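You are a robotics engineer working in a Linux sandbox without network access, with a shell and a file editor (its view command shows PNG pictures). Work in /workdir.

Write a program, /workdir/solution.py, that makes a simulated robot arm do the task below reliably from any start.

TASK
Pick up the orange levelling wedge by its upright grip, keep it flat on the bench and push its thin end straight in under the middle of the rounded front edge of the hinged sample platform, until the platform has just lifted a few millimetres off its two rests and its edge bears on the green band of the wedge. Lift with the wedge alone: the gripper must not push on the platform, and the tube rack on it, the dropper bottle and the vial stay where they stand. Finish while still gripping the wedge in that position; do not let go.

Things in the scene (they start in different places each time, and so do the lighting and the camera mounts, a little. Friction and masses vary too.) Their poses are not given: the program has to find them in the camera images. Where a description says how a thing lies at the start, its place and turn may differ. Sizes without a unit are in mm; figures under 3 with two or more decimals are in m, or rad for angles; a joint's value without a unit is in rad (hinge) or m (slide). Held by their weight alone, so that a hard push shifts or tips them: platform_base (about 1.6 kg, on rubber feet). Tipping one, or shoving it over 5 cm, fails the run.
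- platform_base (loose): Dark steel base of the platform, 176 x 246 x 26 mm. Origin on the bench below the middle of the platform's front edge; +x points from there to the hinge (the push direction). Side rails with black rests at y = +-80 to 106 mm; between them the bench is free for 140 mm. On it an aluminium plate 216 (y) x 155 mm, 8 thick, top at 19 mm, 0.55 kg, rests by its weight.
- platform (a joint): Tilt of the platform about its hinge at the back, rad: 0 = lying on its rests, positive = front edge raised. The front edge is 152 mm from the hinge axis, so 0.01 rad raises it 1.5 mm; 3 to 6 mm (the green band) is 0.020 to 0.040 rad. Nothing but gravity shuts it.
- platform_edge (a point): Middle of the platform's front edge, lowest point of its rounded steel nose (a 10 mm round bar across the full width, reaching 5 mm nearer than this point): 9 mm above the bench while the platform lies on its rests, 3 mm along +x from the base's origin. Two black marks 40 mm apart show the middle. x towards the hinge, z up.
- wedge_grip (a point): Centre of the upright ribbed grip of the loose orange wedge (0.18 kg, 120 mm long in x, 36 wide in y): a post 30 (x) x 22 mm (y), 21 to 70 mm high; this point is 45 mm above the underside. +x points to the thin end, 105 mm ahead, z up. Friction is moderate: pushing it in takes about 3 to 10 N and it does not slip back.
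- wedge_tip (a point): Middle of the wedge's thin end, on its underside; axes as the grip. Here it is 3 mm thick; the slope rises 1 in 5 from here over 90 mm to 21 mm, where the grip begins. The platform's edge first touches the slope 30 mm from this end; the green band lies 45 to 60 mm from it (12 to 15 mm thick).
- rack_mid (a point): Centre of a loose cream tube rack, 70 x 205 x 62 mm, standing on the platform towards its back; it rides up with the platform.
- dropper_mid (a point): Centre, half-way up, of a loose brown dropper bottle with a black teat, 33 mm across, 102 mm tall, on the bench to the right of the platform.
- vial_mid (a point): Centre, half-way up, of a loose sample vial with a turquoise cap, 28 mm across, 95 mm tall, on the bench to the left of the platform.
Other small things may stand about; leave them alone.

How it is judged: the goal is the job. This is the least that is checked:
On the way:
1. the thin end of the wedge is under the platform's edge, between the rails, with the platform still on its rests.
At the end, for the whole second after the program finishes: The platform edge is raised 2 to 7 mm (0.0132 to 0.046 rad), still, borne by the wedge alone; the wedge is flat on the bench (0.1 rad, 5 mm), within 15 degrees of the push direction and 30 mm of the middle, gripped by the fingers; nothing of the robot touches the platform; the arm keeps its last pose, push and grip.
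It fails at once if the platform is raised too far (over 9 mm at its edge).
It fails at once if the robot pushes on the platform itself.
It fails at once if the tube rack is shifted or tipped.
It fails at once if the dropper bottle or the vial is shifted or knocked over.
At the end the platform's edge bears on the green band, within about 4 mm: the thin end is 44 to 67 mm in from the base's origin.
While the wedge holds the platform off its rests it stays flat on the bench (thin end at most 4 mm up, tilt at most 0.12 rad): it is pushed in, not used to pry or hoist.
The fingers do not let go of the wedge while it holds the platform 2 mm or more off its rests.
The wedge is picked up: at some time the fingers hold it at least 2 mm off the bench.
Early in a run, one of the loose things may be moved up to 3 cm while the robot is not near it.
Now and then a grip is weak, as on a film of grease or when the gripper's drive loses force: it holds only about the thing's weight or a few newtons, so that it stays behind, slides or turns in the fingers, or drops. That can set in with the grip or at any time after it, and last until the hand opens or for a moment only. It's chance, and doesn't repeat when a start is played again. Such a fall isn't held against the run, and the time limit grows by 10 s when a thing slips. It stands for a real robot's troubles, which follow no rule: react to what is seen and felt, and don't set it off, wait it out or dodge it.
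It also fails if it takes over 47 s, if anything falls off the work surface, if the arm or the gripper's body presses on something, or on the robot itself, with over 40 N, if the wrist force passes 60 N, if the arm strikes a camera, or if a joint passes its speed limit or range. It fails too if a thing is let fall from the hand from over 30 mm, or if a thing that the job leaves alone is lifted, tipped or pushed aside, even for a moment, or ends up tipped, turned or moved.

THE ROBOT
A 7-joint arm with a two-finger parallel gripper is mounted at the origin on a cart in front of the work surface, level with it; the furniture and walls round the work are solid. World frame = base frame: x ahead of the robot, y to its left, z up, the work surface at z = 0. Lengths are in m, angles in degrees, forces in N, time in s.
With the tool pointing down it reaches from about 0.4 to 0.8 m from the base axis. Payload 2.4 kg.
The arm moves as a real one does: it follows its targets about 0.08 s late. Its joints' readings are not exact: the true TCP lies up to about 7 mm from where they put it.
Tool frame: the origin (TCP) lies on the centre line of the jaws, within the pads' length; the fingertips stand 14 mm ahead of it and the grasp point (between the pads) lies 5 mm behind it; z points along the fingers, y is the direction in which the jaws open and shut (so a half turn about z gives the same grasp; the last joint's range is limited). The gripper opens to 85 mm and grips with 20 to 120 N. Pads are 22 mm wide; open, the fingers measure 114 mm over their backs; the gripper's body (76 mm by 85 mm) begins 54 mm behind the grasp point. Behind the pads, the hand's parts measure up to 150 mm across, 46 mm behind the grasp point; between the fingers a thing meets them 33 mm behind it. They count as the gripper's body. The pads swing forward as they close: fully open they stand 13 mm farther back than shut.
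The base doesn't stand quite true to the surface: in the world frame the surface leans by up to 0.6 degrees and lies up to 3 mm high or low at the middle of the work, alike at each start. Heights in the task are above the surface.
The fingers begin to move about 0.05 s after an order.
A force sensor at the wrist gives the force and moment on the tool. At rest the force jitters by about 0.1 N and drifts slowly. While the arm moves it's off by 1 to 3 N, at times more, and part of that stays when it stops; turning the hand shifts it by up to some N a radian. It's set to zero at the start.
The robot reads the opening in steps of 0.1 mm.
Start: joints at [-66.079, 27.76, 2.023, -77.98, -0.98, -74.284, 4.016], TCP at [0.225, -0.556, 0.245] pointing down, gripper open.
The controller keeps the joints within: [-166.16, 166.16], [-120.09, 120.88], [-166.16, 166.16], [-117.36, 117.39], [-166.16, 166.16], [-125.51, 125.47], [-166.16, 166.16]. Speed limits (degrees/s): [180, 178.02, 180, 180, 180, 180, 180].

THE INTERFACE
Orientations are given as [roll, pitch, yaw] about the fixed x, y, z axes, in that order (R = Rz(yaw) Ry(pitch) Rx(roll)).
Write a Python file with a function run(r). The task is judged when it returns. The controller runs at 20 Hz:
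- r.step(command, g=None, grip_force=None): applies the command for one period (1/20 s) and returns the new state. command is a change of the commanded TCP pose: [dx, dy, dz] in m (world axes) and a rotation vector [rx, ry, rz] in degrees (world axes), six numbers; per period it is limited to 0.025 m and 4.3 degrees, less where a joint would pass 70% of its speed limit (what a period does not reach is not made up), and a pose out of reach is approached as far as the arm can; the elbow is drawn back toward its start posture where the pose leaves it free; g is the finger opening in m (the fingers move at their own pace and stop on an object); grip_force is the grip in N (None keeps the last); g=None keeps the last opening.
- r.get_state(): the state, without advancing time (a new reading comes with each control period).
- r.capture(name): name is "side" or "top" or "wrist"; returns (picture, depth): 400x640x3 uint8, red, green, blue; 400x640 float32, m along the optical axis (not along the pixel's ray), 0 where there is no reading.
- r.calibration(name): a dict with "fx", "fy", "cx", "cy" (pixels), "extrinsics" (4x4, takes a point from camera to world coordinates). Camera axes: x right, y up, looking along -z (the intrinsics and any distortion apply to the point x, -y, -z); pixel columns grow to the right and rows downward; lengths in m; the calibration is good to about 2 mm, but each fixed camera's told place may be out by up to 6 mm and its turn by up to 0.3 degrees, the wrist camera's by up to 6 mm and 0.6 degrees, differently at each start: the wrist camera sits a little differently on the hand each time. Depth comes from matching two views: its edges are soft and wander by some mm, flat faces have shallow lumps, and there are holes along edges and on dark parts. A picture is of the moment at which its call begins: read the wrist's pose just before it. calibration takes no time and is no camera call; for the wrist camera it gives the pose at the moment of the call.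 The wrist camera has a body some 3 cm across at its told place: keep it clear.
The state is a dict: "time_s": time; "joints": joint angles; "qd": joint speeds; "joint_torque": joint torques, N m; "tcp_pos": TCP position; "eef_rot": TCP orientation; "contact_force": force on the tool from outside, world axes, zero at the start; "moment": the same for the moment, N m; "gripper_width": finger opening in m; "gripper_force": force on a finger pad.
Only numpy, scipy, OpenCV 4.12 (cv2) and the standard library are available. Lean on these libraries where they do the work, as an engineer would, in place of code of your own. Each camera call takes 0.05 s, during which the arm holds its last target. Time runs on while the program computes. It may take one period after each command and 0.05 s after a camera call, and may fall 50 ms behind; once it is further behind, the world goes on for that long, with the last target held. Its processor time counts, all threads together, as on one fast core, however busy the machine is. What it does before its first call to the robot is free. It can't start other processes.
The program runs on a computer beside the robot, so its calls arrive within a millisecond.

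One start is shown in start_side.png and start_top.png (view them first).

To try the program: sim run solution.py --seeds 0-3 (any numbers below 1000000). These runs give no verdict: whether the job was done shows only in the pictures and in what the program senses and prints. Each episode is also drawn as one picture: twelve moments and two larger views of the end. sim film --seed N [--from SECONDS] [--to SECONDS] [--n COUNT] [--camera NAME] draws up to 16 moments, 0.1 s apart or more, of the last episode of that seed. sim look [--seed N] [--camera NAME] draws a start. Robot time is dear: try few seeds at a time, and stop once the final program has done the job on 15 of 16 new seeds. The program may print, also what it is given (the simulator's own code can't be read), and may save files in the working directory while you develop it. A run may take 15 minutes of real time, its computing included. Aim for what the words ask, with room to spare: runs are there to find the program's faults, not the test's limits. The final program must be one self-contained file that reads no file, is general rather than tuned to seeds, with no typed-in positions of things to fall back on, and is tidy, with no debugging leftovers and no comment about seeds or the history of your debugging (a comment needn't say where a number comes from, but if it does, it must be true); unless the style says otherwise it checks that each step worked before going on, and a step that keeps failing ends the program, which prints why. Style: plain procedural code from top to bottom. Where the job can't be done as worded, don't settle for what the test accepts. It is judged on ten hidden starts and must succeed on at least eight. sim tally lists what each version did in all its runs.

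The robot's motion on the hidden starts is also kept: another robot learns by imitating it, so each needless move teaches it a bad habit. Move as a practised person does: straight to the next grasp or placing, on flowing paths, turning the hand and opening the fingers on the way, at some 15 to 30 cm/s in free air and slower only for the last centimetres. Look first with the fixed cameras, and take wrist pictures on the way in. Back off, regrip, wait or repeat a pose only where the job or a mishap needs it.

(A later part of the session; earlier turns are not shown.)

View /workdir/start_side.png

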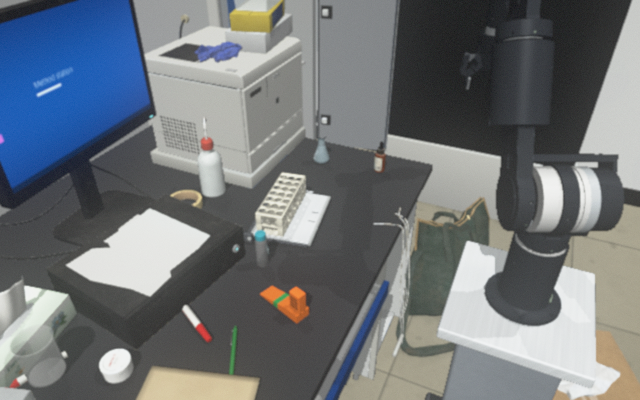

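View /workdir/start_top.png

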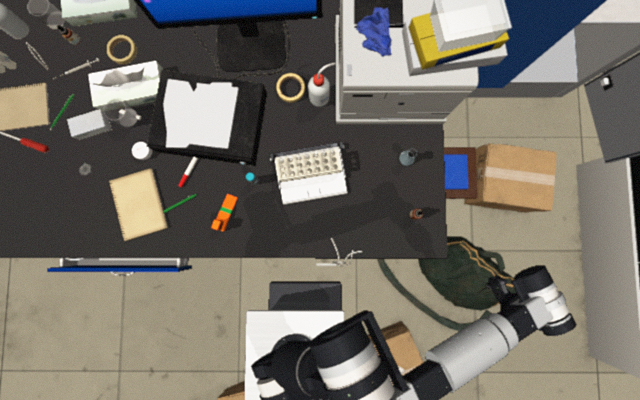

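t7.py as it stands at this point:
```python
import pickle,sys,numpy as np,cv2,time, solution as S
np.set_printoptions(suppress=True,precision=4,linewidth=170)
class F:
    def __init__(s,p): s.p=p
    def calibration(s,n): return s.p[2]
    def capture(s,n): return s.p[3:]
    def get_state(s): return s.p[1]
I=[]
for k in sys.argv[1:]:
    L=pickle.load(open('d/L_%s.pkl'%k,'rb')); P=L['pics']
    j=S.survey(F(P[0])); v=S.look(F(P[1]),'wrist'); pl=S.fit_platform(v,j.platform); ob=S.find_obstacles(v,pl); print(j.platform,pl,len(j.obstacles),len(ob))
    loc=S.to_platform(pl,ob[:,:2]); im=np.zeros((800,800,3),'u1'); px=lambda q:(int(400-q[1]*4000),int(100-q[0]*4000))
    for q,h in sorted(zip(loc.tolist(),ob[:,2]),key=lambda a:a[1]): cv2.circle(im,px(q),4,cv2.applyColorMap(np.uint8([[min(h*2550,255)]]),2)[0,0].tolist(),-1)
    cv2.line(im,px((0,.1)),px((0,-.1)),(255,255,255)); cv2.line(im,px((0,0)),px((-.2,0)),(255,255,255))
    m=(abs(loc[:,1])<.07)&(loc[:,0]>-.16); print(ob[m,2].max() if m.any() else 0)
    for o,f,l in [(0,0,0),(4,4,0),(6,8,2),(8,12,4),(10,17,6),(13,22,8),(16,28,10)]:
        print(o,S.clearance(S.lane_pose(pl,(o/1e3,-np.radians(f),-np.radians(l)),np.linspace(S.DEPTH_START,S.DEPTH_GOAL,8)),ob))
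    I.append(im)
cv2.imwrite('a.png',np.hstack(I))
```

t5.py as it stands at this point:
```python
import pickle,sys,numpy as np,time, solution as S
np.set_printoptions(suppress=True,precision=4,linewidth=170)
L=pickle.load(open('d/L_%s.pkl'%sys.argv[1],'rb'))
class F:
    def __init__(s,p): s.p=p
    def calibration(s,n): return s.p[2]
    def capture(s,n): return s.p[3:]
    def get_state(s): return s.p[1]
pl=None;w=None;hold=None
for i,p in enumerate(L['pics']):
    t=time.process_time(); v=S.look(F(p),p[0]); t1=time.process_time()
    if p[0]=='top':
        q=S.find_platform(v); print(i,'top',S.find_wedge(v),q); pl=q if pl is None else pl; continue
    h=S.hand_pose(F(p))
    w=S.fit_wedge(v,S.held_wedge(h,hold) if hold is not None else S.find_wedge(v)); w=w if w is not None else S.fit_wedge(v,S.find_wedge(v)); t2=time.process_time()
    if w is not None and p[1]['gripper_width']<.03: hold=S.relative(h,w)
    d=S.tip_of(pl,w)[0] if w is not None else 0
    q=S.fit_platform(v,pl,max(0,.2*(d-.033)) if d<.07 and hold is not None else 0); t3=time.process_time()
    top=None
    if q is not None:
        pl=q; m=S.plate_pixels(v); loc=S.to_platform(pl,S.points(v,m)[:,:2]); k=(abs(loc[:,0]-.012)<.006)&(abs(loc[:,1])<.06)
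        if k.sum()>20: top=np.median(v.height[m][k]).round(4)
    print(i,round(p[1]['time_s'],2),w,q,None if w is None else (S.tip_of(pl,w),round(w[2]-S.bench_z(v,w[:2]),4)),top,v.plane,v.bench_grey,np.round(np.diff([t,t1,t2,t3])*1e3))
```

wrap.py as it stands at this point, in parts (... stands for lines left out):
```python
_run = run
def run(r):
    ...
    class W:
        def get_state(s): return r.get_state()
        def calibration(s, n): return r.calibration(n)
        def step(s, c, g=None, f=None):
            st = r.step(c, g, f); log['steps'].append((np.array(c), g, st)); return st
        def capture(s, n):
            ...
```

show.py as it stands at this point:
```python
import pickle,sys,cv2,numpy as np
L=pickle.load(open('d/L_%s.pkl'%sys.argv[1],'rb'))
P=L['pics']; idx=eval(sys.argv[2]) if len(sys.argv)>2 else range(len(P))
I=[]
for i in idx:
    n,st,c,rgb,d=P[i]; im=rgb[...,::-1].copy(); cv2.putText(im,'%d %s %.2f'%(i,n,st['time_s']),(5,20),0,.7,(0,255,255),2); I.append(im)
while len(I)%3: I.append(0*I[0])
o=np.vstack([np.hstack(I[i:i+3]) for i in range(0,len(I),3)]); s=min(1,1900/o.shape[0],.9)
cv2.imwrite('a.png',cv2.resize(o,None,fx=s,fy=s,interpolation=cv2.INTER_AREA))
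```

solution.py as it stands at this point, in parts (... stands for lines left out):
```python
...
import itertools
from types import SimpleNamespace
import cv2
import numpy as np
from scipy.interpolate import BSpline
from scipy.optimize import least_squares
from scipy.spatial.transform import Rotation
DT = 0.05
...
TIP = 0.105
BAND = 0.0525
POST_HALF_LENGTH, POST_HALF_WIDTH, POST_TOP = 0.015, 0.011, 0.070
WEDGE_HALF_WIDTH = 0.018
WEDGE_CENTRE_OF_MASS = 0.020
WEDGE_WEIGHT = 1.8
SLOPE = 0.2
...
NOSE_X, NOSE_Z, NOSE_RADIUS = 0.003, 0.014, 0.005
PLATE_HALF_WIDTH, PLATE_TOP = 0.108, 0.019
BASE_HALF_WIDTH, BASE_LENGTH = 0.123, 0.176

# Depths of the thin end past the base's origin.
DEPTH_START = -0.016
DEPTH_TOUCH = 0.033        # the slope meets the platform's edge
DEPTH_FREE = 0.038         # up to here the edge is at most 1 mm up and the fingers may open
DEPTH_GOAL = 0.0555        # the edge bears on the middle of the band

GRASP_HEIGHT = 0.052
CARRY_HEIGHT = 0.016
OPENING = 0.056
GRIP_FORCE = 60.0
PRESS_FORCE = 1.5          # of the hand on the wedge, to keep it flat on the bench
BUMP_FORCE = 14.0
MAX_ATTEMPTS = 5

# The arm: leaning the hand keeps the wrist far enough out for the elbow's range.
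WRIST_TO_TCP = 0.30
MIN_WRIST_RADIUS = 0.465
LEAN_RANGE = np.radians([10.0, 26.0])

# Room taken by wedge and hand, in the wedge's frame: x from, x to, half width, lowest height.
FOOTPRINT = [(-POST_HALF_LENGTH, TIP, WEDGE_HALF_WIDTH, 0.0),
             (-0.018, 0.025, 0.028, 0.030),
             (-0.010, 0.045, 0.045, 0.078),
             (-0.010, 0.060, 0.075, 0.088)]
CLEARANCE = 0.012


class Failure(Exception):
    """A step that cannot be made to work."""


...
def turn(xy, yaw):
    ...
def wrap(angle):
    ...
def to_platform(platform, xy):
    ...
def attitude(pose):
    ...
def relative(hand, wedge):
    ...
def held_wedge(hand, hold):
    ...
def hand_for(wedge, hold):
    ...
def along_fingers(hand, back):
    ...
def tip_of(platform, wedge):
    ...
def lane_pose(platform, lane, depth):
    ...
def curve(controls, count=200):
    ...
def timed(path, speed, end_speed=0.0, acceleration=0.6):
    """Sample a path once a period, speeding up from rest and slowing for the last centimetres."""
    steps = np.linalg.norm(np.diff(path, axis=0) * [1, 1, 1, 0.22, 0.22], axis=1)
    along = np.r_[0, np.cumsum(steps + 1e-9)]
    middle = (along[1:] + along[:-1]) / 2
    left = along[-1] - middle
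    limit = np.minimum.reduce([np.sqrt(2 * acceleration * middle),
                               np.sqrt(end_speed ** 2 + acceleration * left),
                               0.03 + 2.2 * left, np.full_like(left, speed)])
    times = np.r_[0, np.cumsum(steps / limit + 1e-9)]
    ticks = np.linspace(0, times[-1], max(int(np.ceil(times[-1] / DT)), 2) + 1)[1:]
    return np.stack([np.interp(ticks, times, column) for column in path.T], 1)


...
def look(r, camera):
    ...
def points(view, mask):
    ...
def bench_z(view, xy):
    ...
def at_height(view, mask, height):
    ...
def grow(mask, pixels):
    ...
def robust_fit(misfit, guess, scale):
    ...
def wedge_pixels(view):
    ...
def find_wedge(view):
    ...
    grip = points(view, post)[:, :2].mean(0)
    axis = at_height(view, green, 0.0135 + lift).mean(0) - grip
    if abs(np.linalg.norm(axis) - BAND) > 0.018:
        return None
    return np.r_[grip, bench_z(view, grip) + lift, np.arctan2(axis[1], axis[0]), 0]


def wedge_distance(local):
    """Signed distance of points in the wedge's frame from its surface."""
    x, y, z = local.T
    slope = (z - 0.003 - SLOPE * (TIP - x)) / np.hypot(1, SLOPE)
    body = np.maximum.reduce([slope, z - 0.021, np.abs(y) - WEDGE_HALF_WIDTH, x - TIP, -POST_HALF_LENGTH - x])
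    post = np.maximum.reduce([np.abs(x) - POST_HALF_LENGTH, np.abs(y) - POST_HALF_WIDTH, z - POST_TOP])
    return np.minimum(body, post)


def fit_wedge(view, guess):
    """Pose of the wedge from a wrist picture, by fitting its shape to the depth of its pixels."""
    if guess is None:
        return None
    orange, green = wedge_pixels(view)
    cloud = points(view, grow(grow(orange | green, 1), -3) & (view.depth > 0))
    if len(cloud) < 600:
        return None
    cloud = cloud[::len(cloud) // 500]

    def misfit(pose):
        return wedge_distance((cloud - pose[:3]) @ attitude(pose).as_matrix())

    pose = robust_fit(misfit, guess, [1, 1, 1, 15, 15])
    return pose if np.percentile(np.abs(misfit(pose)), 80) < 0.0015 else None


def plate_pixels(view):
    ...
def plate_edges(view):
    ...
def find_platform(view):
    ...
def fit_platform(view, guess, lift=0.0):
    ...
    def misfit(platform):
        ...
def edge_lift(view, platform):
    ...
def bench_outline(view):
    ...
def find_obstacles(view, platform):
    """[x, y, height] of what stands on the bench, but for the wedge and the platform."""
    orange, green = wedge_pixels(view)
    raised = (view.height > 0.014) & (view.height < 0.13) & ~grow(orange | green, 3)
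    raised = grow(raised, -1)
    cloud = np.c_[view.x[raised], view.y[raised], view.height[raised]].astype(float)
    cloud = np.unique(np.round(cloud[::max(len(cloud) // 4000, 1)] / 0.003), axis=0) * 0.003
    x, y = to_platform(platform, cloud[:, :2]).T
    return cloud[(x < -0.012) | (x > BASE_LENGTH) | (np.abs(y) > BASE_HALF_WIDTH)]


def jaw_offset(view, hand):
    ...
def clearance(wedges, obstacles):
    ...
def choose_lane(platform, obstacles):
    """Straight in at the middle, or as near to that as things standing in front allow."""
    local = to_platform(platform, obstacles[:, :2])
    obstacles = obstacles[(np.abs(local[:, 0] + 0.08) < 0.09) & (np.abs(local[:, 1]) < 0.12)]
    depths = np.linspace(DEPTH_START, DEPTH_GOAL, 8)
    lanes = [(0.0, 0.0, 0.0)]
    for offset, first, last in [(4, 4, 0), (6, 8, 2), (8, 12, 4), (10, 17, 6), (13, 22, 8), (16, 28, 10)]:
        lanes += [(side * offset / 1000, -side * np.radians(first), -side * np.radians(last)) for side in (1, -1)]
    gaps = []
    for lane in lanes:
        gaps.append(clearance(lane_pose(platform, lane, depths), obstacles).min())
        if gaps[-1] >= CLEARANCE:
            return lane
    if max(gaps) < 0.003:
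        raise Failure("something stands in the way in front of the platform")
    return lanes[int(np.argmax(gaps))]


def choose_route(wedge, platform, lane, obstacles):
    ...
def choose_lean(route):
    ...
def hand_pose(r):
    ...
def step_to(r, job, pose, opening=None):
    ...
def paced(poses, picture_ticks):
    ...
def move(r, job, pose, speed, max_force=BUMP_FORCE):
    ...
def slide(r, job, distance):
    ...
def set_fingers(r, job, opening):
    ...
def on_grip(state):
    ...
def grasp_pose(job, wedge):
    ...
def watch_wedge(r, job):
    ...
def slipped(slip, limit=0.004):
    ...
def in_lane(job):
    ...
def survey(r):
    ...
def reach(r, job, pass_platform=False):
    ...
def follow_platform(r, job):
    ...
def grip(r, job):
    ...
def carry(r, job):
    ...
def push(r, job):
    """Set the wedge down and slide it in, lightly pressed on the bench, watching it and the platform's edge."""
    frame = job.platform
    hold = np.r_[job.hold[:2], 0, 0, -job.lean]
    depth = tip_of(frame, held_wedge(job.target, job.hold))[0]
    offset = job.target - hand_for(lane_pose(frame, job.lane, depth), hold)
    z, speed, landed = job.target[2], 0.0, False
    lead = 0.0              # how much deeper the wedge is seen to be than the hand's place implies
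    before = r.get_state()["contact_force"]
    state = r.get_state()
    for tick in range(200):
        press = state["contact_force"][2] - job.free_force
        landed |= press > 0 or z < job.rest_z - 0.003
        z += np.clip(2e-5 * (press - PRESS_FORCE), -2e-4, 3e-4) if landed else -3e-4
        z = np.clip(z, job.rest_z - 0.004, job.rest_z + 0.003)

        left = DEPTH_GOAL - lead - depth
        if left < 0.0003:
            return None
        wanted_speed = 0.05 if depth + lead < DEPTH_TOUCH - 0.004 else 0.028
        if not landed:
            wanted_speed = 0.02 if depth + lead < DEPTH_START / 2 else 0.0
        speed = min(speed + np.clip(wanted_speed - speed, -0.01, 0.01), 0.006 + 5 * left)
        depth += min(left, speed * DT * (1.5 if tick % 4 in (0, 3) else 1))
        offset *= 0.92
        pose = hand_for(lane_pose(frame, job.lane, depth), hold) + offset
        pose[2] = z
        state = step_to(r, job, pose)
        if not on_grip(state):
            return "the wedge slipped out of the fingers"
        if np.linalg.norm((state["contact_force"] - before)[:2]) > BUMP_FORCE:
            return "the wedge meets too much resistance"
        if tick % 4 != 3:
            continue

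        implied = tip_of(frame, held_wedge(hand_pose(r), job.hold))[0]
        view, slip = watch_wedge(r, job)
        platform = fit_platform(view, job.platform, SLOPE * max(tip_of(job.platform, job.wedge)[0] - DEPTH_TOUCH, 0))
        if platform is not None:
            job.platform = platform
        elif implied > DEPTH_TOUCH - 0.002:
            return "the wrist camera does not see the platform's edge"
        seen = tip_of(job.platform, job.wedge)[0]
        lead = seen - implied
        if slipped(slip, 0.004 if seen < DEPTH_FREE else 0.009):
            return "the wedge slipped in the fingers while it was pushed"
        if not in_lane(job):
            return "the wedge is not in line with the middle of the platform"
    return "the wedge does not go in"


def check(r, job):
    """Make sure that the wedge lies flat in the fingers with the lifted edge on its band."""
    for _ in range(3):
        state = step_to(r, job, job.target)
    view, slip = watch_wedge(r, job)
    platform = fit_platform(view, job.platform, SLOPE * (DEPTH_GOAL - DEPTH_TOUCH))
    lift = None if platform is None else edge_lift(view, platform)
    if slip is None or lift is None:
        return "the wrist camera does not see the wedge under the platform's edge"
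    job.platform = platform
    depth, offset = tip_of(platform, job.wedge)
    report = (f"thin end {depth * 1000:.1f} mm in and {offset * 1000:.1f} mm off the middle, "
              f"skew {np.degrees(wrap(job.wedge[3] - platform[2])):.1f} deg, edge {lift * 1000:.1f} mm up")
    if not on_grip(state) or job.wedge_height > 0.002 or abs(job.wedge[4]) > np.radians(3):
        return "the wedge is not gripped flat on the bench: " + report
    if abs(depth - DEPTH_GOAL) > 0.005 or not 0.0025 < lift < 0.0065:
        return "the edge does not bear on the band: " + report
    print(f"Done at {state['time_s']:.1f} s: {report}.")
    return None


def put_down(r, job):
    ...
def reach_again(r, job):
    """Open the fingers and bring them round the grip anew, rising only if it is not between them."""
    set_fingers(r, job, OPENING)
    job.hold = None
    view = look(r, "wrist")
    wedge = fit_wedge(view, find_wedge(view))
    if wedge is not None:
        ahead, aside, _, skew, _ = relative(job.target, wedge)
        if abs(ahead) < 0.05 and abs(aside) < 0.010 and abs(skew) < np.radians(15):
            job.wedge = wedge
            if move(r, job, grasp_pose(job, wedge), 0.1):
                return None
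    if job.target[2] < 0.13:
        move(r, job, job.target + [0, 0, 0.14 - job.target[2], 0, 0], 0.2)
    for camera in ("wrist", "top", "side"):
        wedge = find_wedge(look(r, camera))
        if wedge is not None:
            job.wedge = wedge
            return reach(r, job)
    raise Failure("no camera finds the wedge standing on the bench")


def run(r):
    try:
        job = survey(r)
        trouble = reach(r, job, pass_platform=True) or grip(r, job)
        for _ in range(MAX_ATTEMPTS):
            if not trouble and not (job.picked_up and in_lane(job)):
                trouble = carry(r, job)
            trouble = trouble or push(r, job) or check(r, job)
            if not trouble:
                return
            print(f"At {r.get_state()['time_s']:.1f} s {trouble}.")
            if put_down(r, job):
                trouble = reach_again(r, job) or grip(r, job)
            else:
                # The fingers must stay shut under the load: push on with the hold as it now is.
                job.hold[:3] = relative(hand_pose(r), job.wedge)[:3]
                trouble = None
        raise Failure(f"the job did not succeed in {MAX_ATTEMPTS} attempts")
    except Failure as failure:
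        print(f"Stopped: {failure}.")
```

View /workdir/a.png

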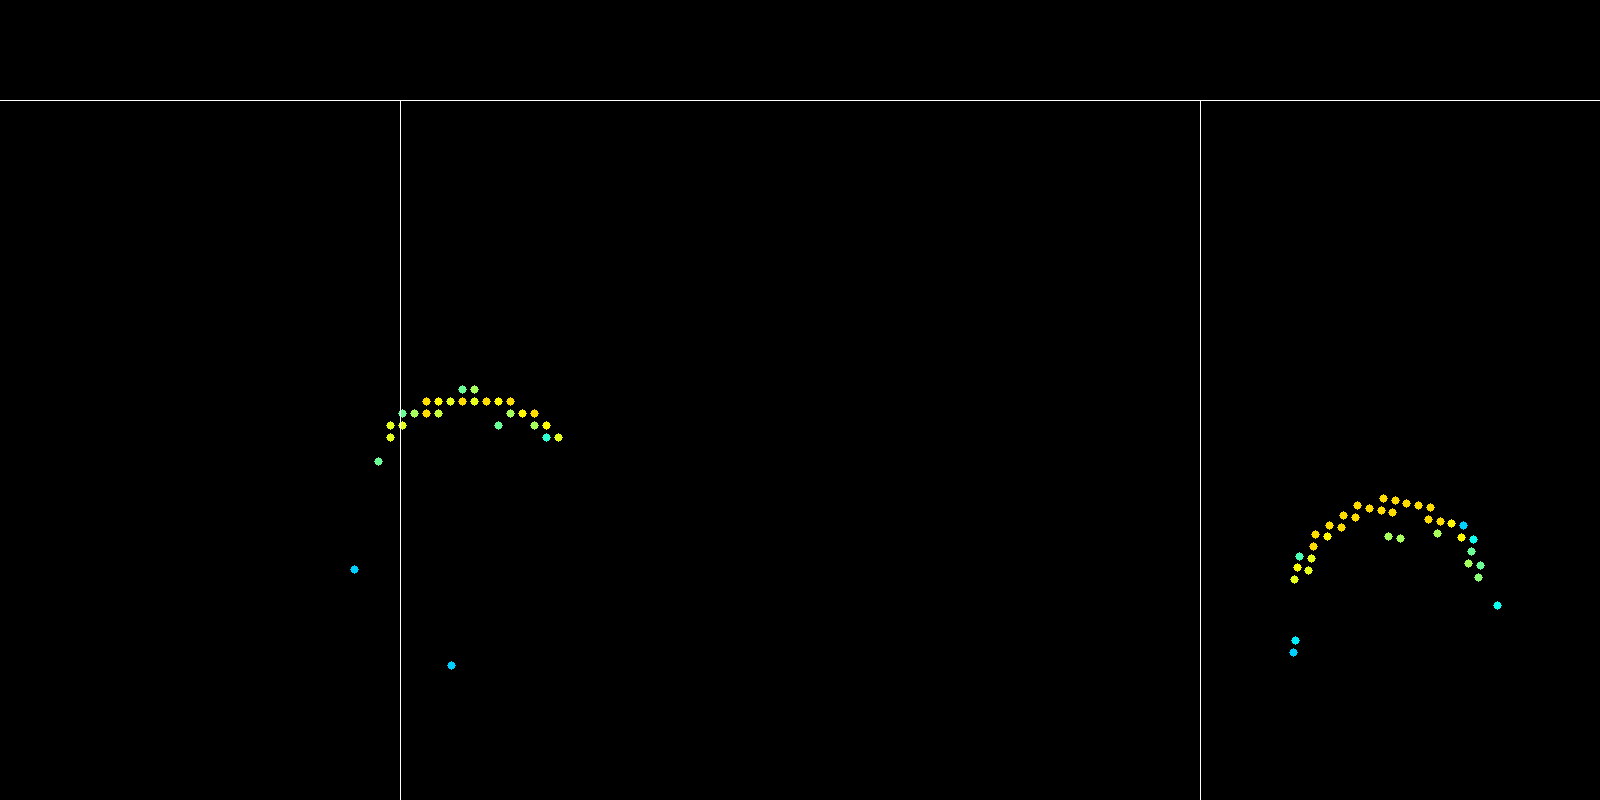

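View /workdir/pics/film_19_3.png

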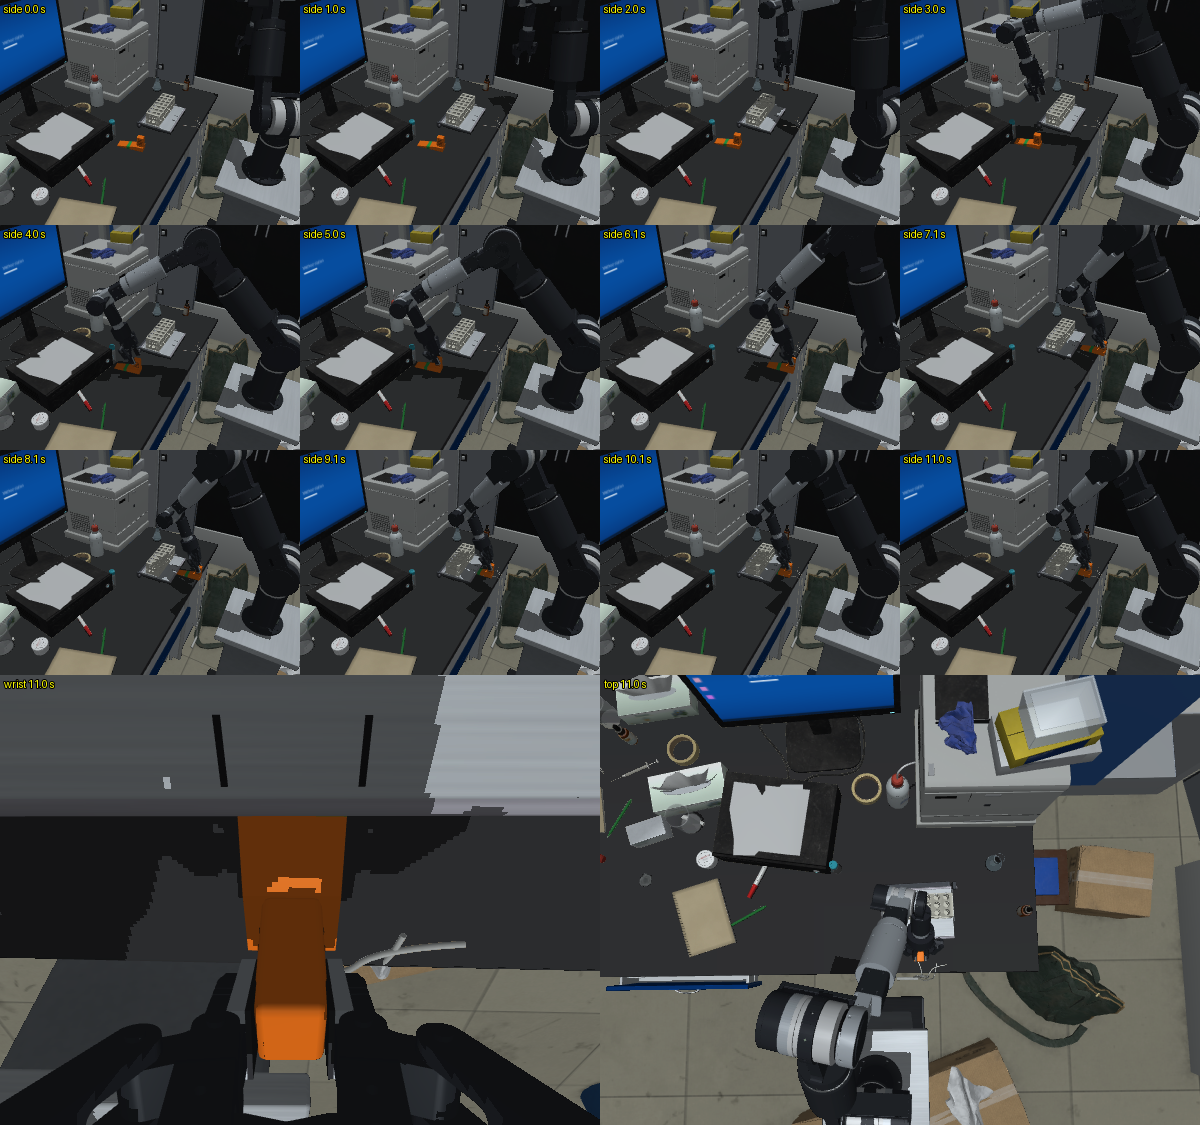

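```bash
cd /workdir; export OMP_NUM_THREADS=1 OPENBLAS_NUM_THREADS=1; python3 - <<'E'
s=open('solution.py').read()
def rep(a,b):
    global s
    assert a in s,a
    s=s.replace(a,b)
a=s.index("FOOTPRINT = "); b=s.index("CLEARANCE = ")
s=s[:a]+'''FOOTPRINT = [(-0.016, TIP, 0.019, 0.0),
             (-0.012, 0.025, 0.025, 0.040),
             (-0.008, 0.045, 0.045, 0.075),
             (-0.008, 0.060, 0.075, 0.088)]
'''+s[b:]
rep("GRASP_HEIGHT = 0.052","GRASP_HEIGHT = 0.054")
rep("OPENING = 0.056\n","OPENING = 0.056\nREGRIP_OPENING = 0.038\n")
rep("DEPTH_GOAL = 0.0555        # the edge bears on the middle of the band\n","DEPTH_GOAL = 0.0555        # the edge bears on the middle of the band\nON_BAND = 0.007            # this far either side of the goal it is still on the band\n")
rep("MAX_ATTEMPTS = 5","MAX_ATTEMPTS = 6")
rep("0.03 + 2.2 * left","0.035 + 2.6 * left")
rep("np.unique(np.round(cloud[::max(len(cloud) // 4000, 1)] / 0.003), axis=0) * 0.003",
    "cloud[np.argsort(-cloud[:, 2])]\n    cells = np.round(cloud[:, :2] / max(0.002, 2 * view.pixel)) @ [10000, 1]\n    cloud = cloud[np.unique(cells, return_index=True)[1]]")
rep('"""[x, y, height] of what stands on the bench, but for the wedge and the platform."""','"""[x, y, height] of the tops of what stands on the bench, but for the wedge and the platform."""')
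rep("(13, 22, 8), (16, 28, 10)]","(13, 22, 8), (17, 30, 10)]")
rep("if max(gaps) < 0.003:","if max(gaps) < 0.002:")
rep('''        if slipped(slip, 0.004 if seen < DEPTH_FREE else 0.009):
            return "the wedge slipped in the fingers while it was pushed"''','''        if slipped(slip, 0.004 if seen < DEPTH_FREE else 0.009):
            return None if abs(seen - DEPTH_GOAL) < ON_BAND else "the wedge slipped in the fingers while it was pushed"''')
rep("abs(depth - DEPTH_GOAL) > 0.005 or","abs(depth - DEPTH_GOAL) > ON_BAND or")
rep("    set_fingers(r, job, OPENING)\n","    set_fingers(r, job, REGRIP_OPENING)\n")
rep("abs(aside) < 0.010 and abs(skew) < np.radians(15)","abs(aside + job.jaw_offset * -1) < 0.006 and abs(skew) < np.radians(12)".replace("aside + job.jaw_offset * -1","aside - job.jaw_offset"))
a=s.index("def run(r):")
s=s[:a]+'''def run(r):
    try:
        job = survey(r)
        trouble = reach(r, job, pass_platform=True) or grip(r, job)
        for attempt in range(1, MAX_ATTEMPTS + 1):
            if not trouble and not (job.picked_up and in_lane(job)):
                trouble = carry(r, job)
            trouble = trouble or push(r, job) or check(r, job)
            if not trouble:
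                return
            if attempt == MAX_ATTEMPTS:
                raise Failure(f"{trouble}, on the last of {MAX_ATTEMPTS} attempts")
            print(f"At {r.get_state()['time_s']:.1f} s {trouble}.")
            if put_down(r, job):
                trouble = reach_again(r, job) or grip(r, job)
            else:
                # The fingers must stay shut under the load: push on with the hold as it now is.
                job.hold[:3] = relative(hand_pose(r), job.wedge)[:3]
                trouble = None
    except Failure as failure:
        print(f"Stopped: {failure}.")
'''
open('solution.py','w').write(s)
w=open('wrap.py').read()
w=w.replace("            st = r.step(c, g, f);","""            t = r.get_state()['time_s']
            if g is not None: fault['g'] = g
            if fault['on'] and g is not None and g > 0: fault['on'] = False; fault['done'] = True
            if key in FAULTS and not fault['done']:
                t0, dur, w = FAULTS[key]
                if t0 <= t < t0 + dur and fault['g'] == 0: g = w; fault['on'] = True
                elif fault['on']: g = fault['g']; fault['on'] = False; fault['done'] = True
            st = r.step(c, g, f);""").replace("    class W:","    fault = dict(on=False, done=False, g=None)\n    class W:")
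open('wrapf.py','w').write("\nFAULTS={'f07f4b':(5.9,0.5,0.045),'1550e1':(8.3,9,0.0235),'0fca19':(8.75,0.5,0.0235),'b6cd55':(7.0,9,0.0235)}\n"+w)
E
python3 t7.py ad74ba 514ef9; cat solution.py wrapf.py > dev.py; sim run dev.py --seeds 0,1,2,3,7
```

```text
[ 0.4942 -0.2979 -0.0141] [ 0.4924 -0.2906 -0.003 ] 3752 197
0.06679190695285797
0 [-0.0185 -0.0185 -0.0185 -0.0185 -0.016  -0.0097 -0.0027  0.0075]
4 [-0.0185 -0.0167 -0.0176 -0.0185 -0.0141 -0.008  -0.0008  0.0075]
6 [-0.0084 -0.0102 -0.0155 -0.0152 -0.0116 -0.006  -0.0001  0.0081]
8 [ 0.0014 -0.0047 -0.008  -0.0099 -0.0089 -0.004   0.0012  0.0095]
10 [ 0.0106  0.0028  0.0004 -0.002  -0.0043 -0.0017  0.0028  0.0106]
13 [0.0208 0.0127 0.0094 0.0065 0.0036 0.0017 0.0065 0.0132]
16 [0.0317 0.0242 0.0191 0.0155 0.0119 0.0086 0.0099 0.0148]
[ 0.5043 -0.2389  0.181 ] [ 0.5065 -0.2395  0.186 ] 3996 164
0.06766723096370697
0 [-0.0007 -0.0007  0.0021  0.0086  0.017   0.0245  0.0331  0.0422]
4 [0.0117 0.0105 0.0105 0.014  0.0203 0.028  0.0354 0.044 ]
6 [0.0218 0.0201 0.0186 0.0199 0.0239 0.0308 0.038  0.0455]
8 [0.0316 0.0294 0.0272 0.0267 0.0289 0.0336 0.0406 0.0476]
10 [0.0429 0.04   0.0371 0.0347 0.0348 0.0375 0.0431 0.0499]
13 [0.05   0.05   0.0476 0.0441 0.042  0.0429 0.0465 0.05  ]
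16 [0.05   0.05   0.05   0.05   0.05   0.0493 0.05   0.05  ]
seed 0: ran (15.1 s)
  peaks (forces smoothed over 0.04 s; joint_speed as a share of its limit): {'wrist_N': 9.7, 'joint_speed': 0.24}
  printed:
    log f07f4b
    At 6.0 s the wedge slipped out of the fingers.
    At 9.3 s the wedge slipped in the fingers while it was carried.
    Done at 13.8 s: thin end 55.7 mm in and 1.4 mm off the middle, skew -0.5 deg, edge 4.5 mm up.
seed 1: ran (13.8 s)
  peaks (forces smoothed over 0.04 s; joint_speed as a share of its limit): {'wrist_N': 12.97, 'joint_speed': 0.21}
  printed:
    log 0fca19
    At 9.3 s the wedge slipped in the fingers while it was pushed.
    Done at 12.4 s: thin end 55.9 mm in and 1.2 mm off the middle, skew 0.7 deg, edge 4.2 mm up.
seed 2: ran (12.25 s)
  peaks (forces smoothed over 0.04 s; joint_speed as a share of its limit): {'wrist_N': 7.75, 'joint_speed': 0.2}
  printed:
    log 1550e1
    At 8.5 s the wedge slipped in the fingers while it was pushed.
    Done at 10.9 s: thin end 55.7 mm in and 0.2 mm off the middle, skew 0.1 deg, edge 4.3 mm up.
seed 3: ran (10.05 s)
  peaks (forces smoothed over 0.04 s; joint_speed as a share of its limit): {'wrist_N': 3.76, 'joint_speed': 0.37}
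  printed:
    log b6cd55
    At 7.3 s the wedge slipped in the fingers while it was pushed.
    Stopped: no camera finds the wedge standing on the bench.
seed 7: ran (12.05 s)
  peaks (forces smoothed over 0.04 s; joint_speed as a share of its limit): {'wrist_N': 7.38, 'joint_speed': 0.24}
  printed:
    log ad74ba
    Done at 10.7 s: thin end 55.7 mm in and 10.5 mm off the middle, skew -9.5 deg, edge 4.7 mm up.
seed 0 drawn, picture: /workdir/pics/film_24_0.png
seed 1 drawn, picture: /workdir/pics/film_24_1.png
seed 2 drawn, picture: /workdir/pics/film_24_2.png
seed 3 drawn, picture: /workdir/pics/film_24_3.png
seed 7 drawn, picture: /workdir/pics/film_24_7.png
5 run
```

View /workdir/pics/film_24_3.png

View /workdir/pics/film_24_7.png

```bash
cd /workdir; export OMP_NUM_THREADS=1 OPENBLAS_NUM_THREADS=1; sim tally; python3 t5.py f07f4b | cut -c1-150;  python3 t5.py 0fca19 | cut -c1-150 | tail -22;  python3 t5.py b6cd55 | cut -c1-150 | tail -9
```

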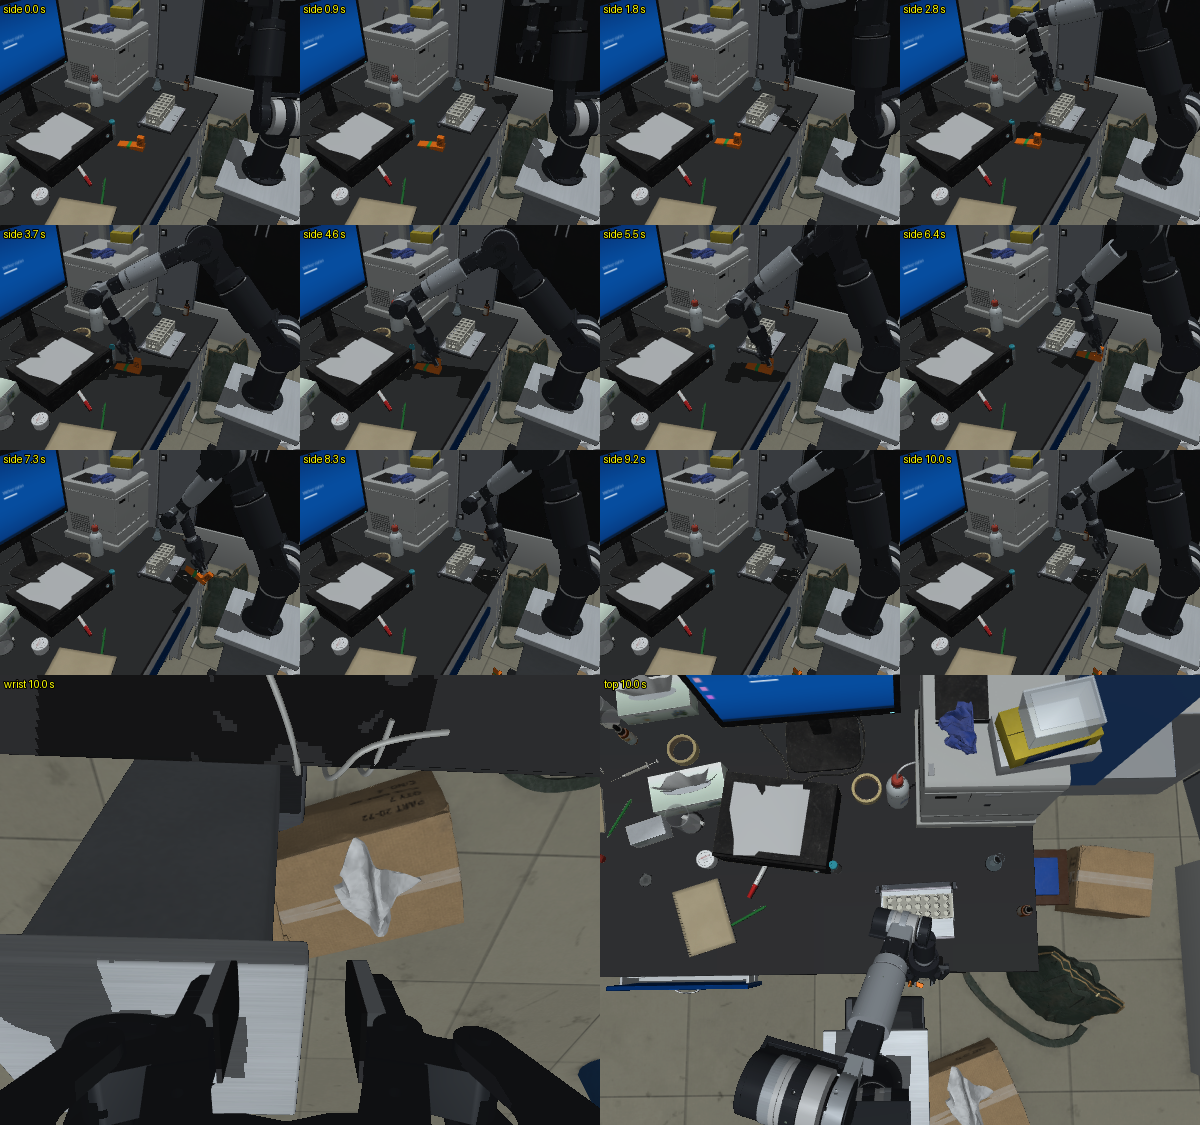

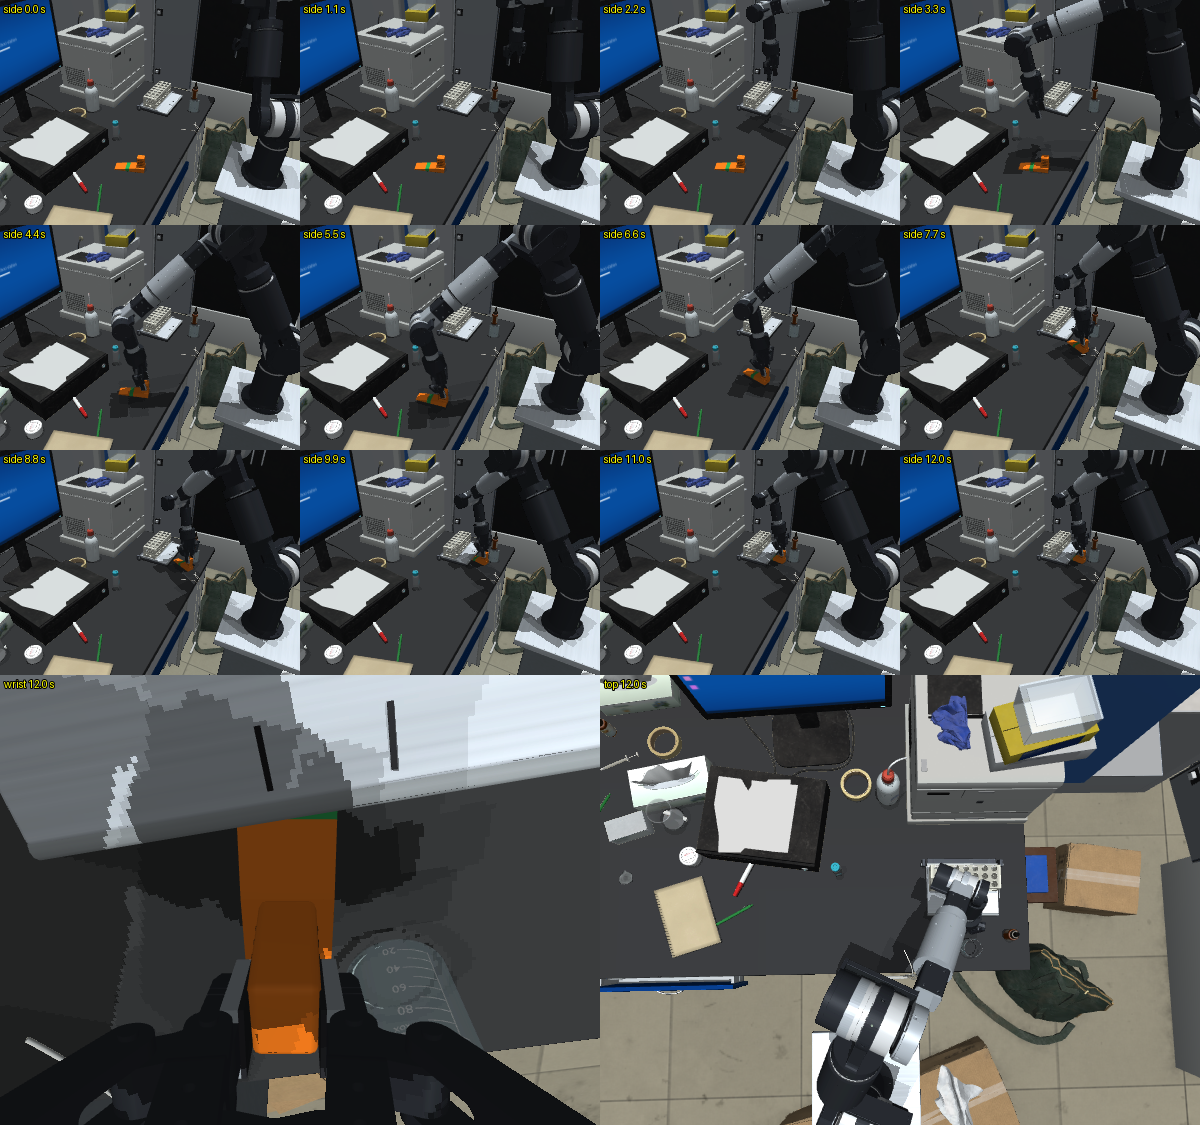

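```text
version 1, grab.py: 6 runs, on seeds 0-5; peak wrist force 0 N, highest fall 0 mm, largest shift of a thing to be left alone 0 mm
version 2, probe.py: 1 runs, on seeds 0; peak wrist force 1 N, highest fall 0 mm, largest shift of a thing to be left alone 0 mm
version 3, grab.py: 2 runs, on seeds 7,14; peak wrist force 0 N, highest fall 0 mm, largest shift of a thing to be left alone 0 mm
version 4, dev.py: 1 runs, on seeds 0; peak wrist force 12 N, highest fall 0 mm, largest shift of a thing to be left alone 2 mm
version 5, dev.py: 4 runs, on seeds 1-2,7,14; peak wrist force 10 N, highest fall 0 mm, largest shift of a thing to be left alone 3 mm
version 6, dev.py: 5 runs, on seeds 2-5,7; peak wrist force 9 N, highest fall 0 mm, largest shift of a thing to be left alone 2 mm
version 7, dev.py: 5 runs, on seeds 0-3,7; peak wrist force 13 N, highest fall 641 mm, largest shift of a thing to be left alone 2 mm
The program as it stands hasn't run.
0 top [ 0.4429  0.1881 -0.0028 -0.5731  0.    ] [ 0.5329 -0.2072 -0.2458]
1 1.95 None [ 0.5279 -0.1995 -0.2316] None 0.0194 [-0.0022  0.0111  0.0032] 61.0 [ 7.  4. 14.]
2 3.15 [ 0.4364  0.1789  0.0003 -0.5587  0.0091] None (array([-0.0765,  0.3135]), np.float64(0.0001)) None [-0.0049  0.009   0.0007] 90.0 [ 7. 18. 11.
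3 3.55 [ 0.437   0.1787 -0.0002 -0.6171  0.0081] None (array([-0.078 ,  0.3077]), np.float64(0.0001)) None [-0.0051  0.0084  0.0004] 98.0 [10. 18.  7.
4 top None [ 0.5329 -0.2071 -0.247 ]
5 4.6 [ 0.4384  0.1788 -0.     -0.626   0.0071] None (array([-0.077 ,  0.3073]), np.float64(0.0002)) None [-0.0044  0.0077  0.0003] 101.0 [ 6. 23. 13.
6 4.95 [ 0.4384  0.17    0.0125 -0.5996  0.0084] None (array([-0.074 ,  0.3013]), np.float64(0.0128)) None [-0.0043  0.0079  0.0003] 100.0 [7. 9. 8.]
7 5.35 [ 0.4412  0.0893  0.0166 -0.5156  0.0077] None (array([-0.0499,  0.2318]), np.float64(0.0166)) None [-0.0044  0.0089  0.0011] 102.0 [ 6. 11.  9
8 5.75 [ 0.4413  0.0043  0.017  -0.4225  0.0059] None (array([-0.028 ,  0.1586]), np.float64(0.0168)) None [-0.0042  0.0098  0.0021] 106.0 [ 6. 13. 14
9 6.25 [ 0.4356 -0.0709  0.0006 -0.147   0.0066] None (array([-0.0148,  0.1129]), np.float64(0.0001)) None [-0.0047  0.0105  0.0033] 107.0 [11. 12.  8
10 7.2 [ 0.4354 -0.0697  0.0004 -0.1142  0.0041] None (array([-0.0155,  0.1174]), np.float64(0.0)) None [-0.0045  0.0104  0.0031] 95.0 [ 5. 41. 16.]
11 7.3 [ 0.4353 -0.0699  0.0005 -0.1394  0.0054] None (array([-0.0154,  0.1145]), np.float64(0.0001)) None [-0.0046  0.0106  0.0031] 95.0 [ 9. 23. 10.
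12 7.75 [ 0.4352 -0.0695  0.0004 -0.1206  0.0069] [ 0.5285 -0.1996 -0.2332] (array([-0.0165,  0.1169]), np.float64(0.0001)) 0.0193 [-0.0057  0.0106  0
13 8.8 [ 0.436  -0.0688  0.0006 -0.1372  0.0074] None (array([-0.0157,  0.116 ]), np.float64(0.0001)) None [-0.0068  0.0103  0.0041] 109.0 [ 6. 13.  9
14 9.25 [ 0.4292 -0.0876  0.0163 -0.1563  0.0611] None (array([-0.0178,  0.0941]), np.float64(0.0158)) None [-0.0065  0.0106  0.0042] 105.0 [ 7. 19. 1
15 9.3 [ 0.4259 -0.0992  0.0164 -0.1602  0.0598] None (array([-0.0183,  0.0817]), np.float64(0.0158)) None [-0.0059  0.0106  0.0041] 105.0 [7. 9. 7.]
16 9.95 [ 0.4258 -0.1076  0.0007 -0.17    0.0068] None (array([-0.0164,  0.0725]), np.float64(0.0001)) None [-0.0057  0.0108  0.0041] 108.0 [ 5. 12.  
17 10.45 [ 0.4267 -0.1067  0.0007 -0.197   0.0069] None (array([-0.0156,  0.0707]), np.float64(0.0002)) None [-0.0056  0.0106  0.004 ] 108.0 [ 6. 17. 
18 11.1 [ 0.4143 -0.1553  0.0172 -0.2314  0.0048] None (array([-0.0164,  0.0169]), np.float64(0.0165)) None [-0.0046  0.0111  0.0043] 101.0 [9. 9. 7.]
19 11.7 [ 0.4109 -0.1734  0.001  -0.2193  0.0075] None (array([-0.0155, -0.0002]), np.float64(0.0002)) None [-0.0043  0.0112  0.0045] 104.0 [ 5. 13.  
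20 11.95 [ 0.4174 -0.1735  0.0009 -0.2307  0.0082] None (array([-0.0091,  0.    ]), np.float64(0.0002)) None [-0.0045  0.011   0.0045] 105.0 [ 6. 13. 
21 12.2 [ 0.429  -0.1765  0.0009 -0.2539  0.0078] None (array([ 0.0028, -0.0026]), np.float64(0.0002)) None [-0.0044  0.0114  0.0046] 106.0 [11. 11.  
22 12.45 [ 0.4415 -0.1787  0.0008 -0.2606  0.0068] [ 0.5281 -0.2032 -0.2336] (array([0.0151, 0.0009]), np.float64(0.0002)) None [-0.004   0.0114  0.00
23 12.7 [ 0.4532 -0.1836  0.0007 -0.2389  0.0057] [ 0.528  -0.2031 -0.2338] (array([0.0276, 0.0011]), np.float64(0.0001)) 0.0194 [-0.0041  0.0116  0.0
24 12.95 [ 0.462  -0.1846  0.0008 -0.2462  0.0089] [ 0.5279 -0.2032 -0.2329] (array([0.0365, 0.0015]), np.float64(0.0002)) 0.0199 [-0.0042  0.0115  0.
25 13.2 [ 0.4694 -0.1864  0.0007 -0.2317  0.0076] [ 0.5278 -0.2032 -0.233 ] (array([0.0442, 0.003 ]), np.float64(0.0001)) 0.0214 [-0.004   0.0115  0.0
26 13.45 [ 0.4764 -0.1879  0.0008 -0.2296  0.0106] [ 0.5279 -0.2028 -0.2335] (array([0.0514, 0.003 ]), np.float64(0.0002)) 0.0227 [-0.0045  0.0118  0.
27 13.75 [ 0.4805 -0.1889  0.0006 -0.2419  0.0066] [ 0.528  -0.2025 -0.2332] (array([0.0557, 0.0014]), np.float64(0.0001)) 0.0235 [-0.004   0.0116  0.
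7 5.9 [0.3133 0.1052 0.0174 0.3074 0.0061] None (array([-0.0063,  0.1893]), np.float64(0.0164)) None [-0.0132  0.0017  0.005 ] 80.0 [ 6. 15. 10.]
8 6.3 [0.3251 0.0199 0.0178 0.2664 0.0054] None (array([-0.0144,  0.0993]), np.float64(0.0167)) None [-0.0113  0.0029  0.0047] 87.0 [7. 9. 7.]
9 6.7 [ 0.3424 -0.0505  0.0163  0.2429  0.0087] None (array([-0.0139,  0.0243]), np.float64(0.0152)) None [-0.0098  0.0037  0.0047] 96.0 [5. 8. 8.]
10 7.3 [ 0.3502 -0.0753  0.0015  0.242   0.0097] None (array([-0.0121, -0.0018]), np.float64(0.0004)) None [-0.0096  0.0043  0.0048] 97.6001 [6. 9. 8.
11 7.55 [ 0.3553 -0.0748  0.0009  0.258   0.0048] None (array([-0.0071, -0.0008]), np.float64(-0.0001)) None [-0.0096  0.0043  0.0048] 98.0 [5. 8. 8.]
12 7.8 [ 0.3648 -0.0724  0.0009  0.2447  0.0071] None (array([ 0.0028, -0.002 ]), np.float64(-0.0002)) None [-0.0101  0.0045  0.005 ] 98.0 [6. 8. 7.]
13 8.05 [ 0.3775 -0.0699  0.0008  0.2495  0.0051] None (array([ 0.0157, -0.002 ]), np.float64(-0.0002)) None [-0.0097  0.0044  0.0049] 96.0 [5. 8. 6.]
14 8.3 [ 0.3897 -0.0663  0.0008  0.2301  0.0064] [ 0.4657 -0.0452  0.2297] (array([ 0.0262, -0.0032]), np.float64(-0.0001)) 0.0193 [-0.0092  0.0045  0
15 8.55 [ 0.3985 -0.0631  0.0008  0.2273  0.0076] [ 0.4661 -0.0471  0.2274] (array([ 0.0356, -0.0003]), np.float64(-0.0001)) 0.0195 [-0.0091  0.0045  
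16 8.8 [ 0.4055 -0.0612  0.0008  0.2253  0.0091] [ 0.4656 -0.047   0.2306] (array([ 0.0432, -0.0007]), np.float64(-0.0)) 0.0209 [-0.0094  0.0047  0.00
17 9.05 [ 0.4063 -0.0614  0.0006  0.2226  0.0048] [ 0.4655 -0.0468  0.2321] (array([ 0.044 , -0.0016]), np.float64(-0.0002)) 0.021 [-0.0095  0.0049  0
18 9.3 [ 0.4063 -0.0615  0.0007  0.2302  0.0046] [ 0.4653 -0.0468  0.232 ] (array([ 0.0442, -0.001 ]), np.float64(-0.0002)) 0.0209 [-0.009   0.0047  0
19 9.35 [ 0.4067 -0.062   0.0007  0.2337  0.0068] [ 0.4654 -0.0468  0.2321] (array([ 0.0444, -0.0011]), np.float64(-0.0001)) 0.0211 [-0.0096  0.0047  
20 10.05 [ 0.3864 -0.0663  0.0009  0.2329  0.006 ] [ 0.4659 -0.0473  0.2294] (array([ 0.0232, -0.    ]), np.float64(-0.0001)) 0.0193 [-0.0092  0.0047 
21 10.35 [ 0.3851 -0.0671  0.0009  0.228   0.0071] [ 0.4661 -0.0474  0.2273] (array([ 0.0217, -0.0008]), np.float64(-0.0001)) 0.0193 [-0.0097  0.0046 
22 11.0 [ 0.3849 -0.0665  0.0009  0.2235  0.0069] [ 0.4661 -0.0474  0.2318] (array([ 0.0216, -0.0008]), np.float64(-0.0001)) None [-0.0099  0.0045  0.
23 11.25 [ 0.3872 -0.0667  0.001   0.2198  0.0069] [ 0.4662 -0.0474  0.2296] (array([ 0.0236, -0.0019]), np.float64(0.0001)) 0.0193 [-0.0094  0.0046  
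24 11.5 [ 0.3975 -0.0636  0.0008  0.2174  0.0051] [ 0.466  -0.0472  0.2301] (array([ 0.0345, -0.0017]), np.float64(-0.0)) 0.0193 [-0.0091  0.0046  0.0
25 11.75 [ 0.404  -0.0616  0.0007  0.23    0.0073] [ 0.4658 -0.047   0.2311] (array([ 0.0415, -0.0002]), np.float64(-0.0001)) 0.0206 [-0.0094  0.0046 
26 12.0 [ 0.4113 -0.0594  0.0006  0.233   0.0038] [ 0.4656 -0.0469  0.2318] (array([0.0493, 0.0004]), np.float64(-0.0002)) 0.022 [-0.0093  0.0048  0.0
27 12.25 [ 0.4167 -0.0583  0.0007  0.2283  0.0088] [ 0.4654 -0.0467  0.2313] (array([ 0.0549, -0.0004]), np.float64(-0.0001)) 0.023 [-0.0087  0.0048  
28 12.45 [ 0.4176 -0.0581  0.0007  0.243   0.0046] [ 0.4654 -0.0467  0.2312] (array([0.0558, 0.0011]), np.float64(-0.0)) 0.0232 [-0.0092  0.0047  0.00
8 5.85 [0.3216 0.037  0.0177 0.1152 0.0075] None (array([0.0131, 0.1783]), np.float64(0.0161)) None [-0.0109  0.0044  0.0049] 87.0 [5. 8. 6.]
9 6.25 [ 0.2979 -0.039   0.018   0.0744  0.0044] None (array([-0.014 ,  0.0992]), np.float64(0.0163)) None [-0.009   0.0047  0.0045] 80.0 [4. 8. 8.]
10 6.65 [ 0.3019 -0.1112  0.0171  0.0461  0.0072] None (array([-0.0134,  0.0239]), np.float64(0.0153)) None [-0.0083  0.0058  0.0049] 82.0 [5. 7. 7.]
11 7.25 [ 0.3036 -0.1364 -0.0066  0.0391 -0.3889] None (array([-0.013, -0.002]), np.float64(-0.0083)) None [-0.0074  0.0062  0.0048] 86.0 [ 5. 13.  8.
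12 7.3 [ 0.3022 -0.1363 -0.0107  0.0545 -0.5299] None (array([-0.0144, -0.0003]), np.float64(-0.0124)) None [-0.0068  0.0062  0.0046] 87.0 [ 5. 11.  7
13 7.6 None None None None [-0.0074  0.0059  0.0048] 92.0 [5. 4. 7.]
14 8.6 None None None None [-0.0077  0.0059  0.0053] 72.0 [5. 3. 6.]
15 top None None
16 8.7 None [ 0.4248 -0.1359  0.0352] None 0.0179 [ 0.0001 -0.0074  0.0013] 81.0 [ 6.  3. 11.]
```

```bash
cd /workdir; export OMP_NUM_THREADS=1 OPENBLAS_NUM_THREADS=1; cat > t8.py <<'E'
import pickle,sys,glob,numpy as np,time, solution as S
class F:
    def __init__(s,p): s.p=p
    def calibration(s,n): return s.p[2]
    def capture(s,n): return s.p[3:]
    def get_state(s): return s.p[1]
np.set_printoptions(suppress=True,precision=1,linewidth=200)
for k in ['49cb94','5af91d','514ef9','ad74ba','f07f4b']:
    L=pickle.load(open('d/L_%s.pkl'%k,'rb')); A=[];B=[];hold=None
    for p in L['pics']:
        if p[0]!='wrist': continue
        v=S.look(F(p),'wrist'); h=S.hand_pose(F(p)); held=p[1]['gripper_width']<.03
        w=S.fit_wedge(v,S.held_wedge(h,hold) if held and hold is not None else S.find_wedge(v))
        if w is None: continue
        if held: hold=S.relative(h,w); B.append([np.degrees(hold[3]),hold[1]*1e3])
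        else: A.append(np.degrees(w[3])); hold=None
    print(k,np.array(A),np.mean(B,0),np.std(B,0).round(2).tolist(),len(B))
E
python3 t8.py; python3 - <<'E'
s=open('solution.py').read()
def rep(a,b):
    global s
    assert a in s,a
    s=s.replace(a,b)
rep('''    cloud = cloud[::len(cloud) // 500]

    def misfit(pose):
        return wedge_distance((cloud - pose[:3]) @ attitude(pose).as_matrix())

    pose = robust_fit(misfit, guess, [1, 1, 1, 15, 15])
    return pose if np.percentile(np.abs(misfit(pose)), 80) < 0.0015 else None
''','''    sample = cloud[::len(cloud) // 500]

    def misfit(pose):
        return wedge_distance((sample - pose[:3]) @ attitude(pose).as_matrix())

    pose = robust_fit(misfit, guess, [1, 1, 1, 15, 15])
    if np.percentile(np.abs(misfit(pose)), 80) > 0.0015:
        return None

    # The faces seen from above fix the heading only loosely; the slope's centre line sharpens it.
    x, y, z = ((cloud - pose[:3]) @ attitude(pose).as_matrix()).T
    on_slope = np.abs(z - slope_height(x)) < 0.002
    middles = []
    for station in np.arange(0.025, TIP - 0.005, 0.005):
        across = y[on_slope & (np.abs(x - station) < 0.0025)]
        if len(across) > 10 and np.ptp(across) > 2 * WEDGE_HALF_WIDTH - 0.006:
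            middles.append((station, (across.min() + across.max()) / 2))
    if len(middles) >= 7:
        skew, aside = np.polyfit(*np.transpose(middles), 1)
        pose += np.r_[turn([0, aside], pose[3]), 0, skew, 0]
    return pose
''')
rep('''def wedge_distance(local):''','''def slope_height(x):
    return 0.003 + SLOPE * (TIP - x)


def wedge_distance(local):''')
rep("(z - 0.003 - SLOPE * (TIP - x))","(z - slope_height(x))")
rep("z - 0.021, np.abs(y) - WEDGE_HALF_WIDTH, x - TIP, -POST_HALF_LENGTH - x])","z - slope_height(POST_HALF_LENGTH), np.abs(y) - WEDGE_HALF_WIDTH,\n                              x - TIP, -POST_HALF_LENGTH - x])")
open('solution.py','w').write(s)
E
python3 t8.py
```

```text
49cb94 [1.9 2. ] [-0.7  0.5] [0.54, 0.77] 15
5af91d [-8.5 -9.7] [ 0.6 -1.1] [0.82, 0.76] 15
514ef9 [-9.8 -9.2] [-0.1 -0.2] [0.59, 0.39] 17
ad74ba [18.8 19.2] [-0.4  2.5] [0.6, 0.56] 18
f07f4b [-32.  -35.4  -7.1  -6.5  -8.   -6.9 -10. ] [-0.5 -0.5] [0.61, 0.51] 18
49cb94 [1. 1.] [-0.5  0.6] [0.16, 0.31] 15
5af91d [-8.5 -8.9] [ 0.6 -1.1] [0.5, 0.34] 15
514ef9 [-10. -10.] [ 0.3 -0.7] [0.27, 0.21] 17
ad74ba [18.9 18.7] [-0.1  2.3] [0.27, 0.28] 18
f07f4b [-33.3 -33.6  -7.2  -7.2  -7.3  -7.4  -9.4] [ 0.  -1.1] [0.46, 0.23] 18
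```

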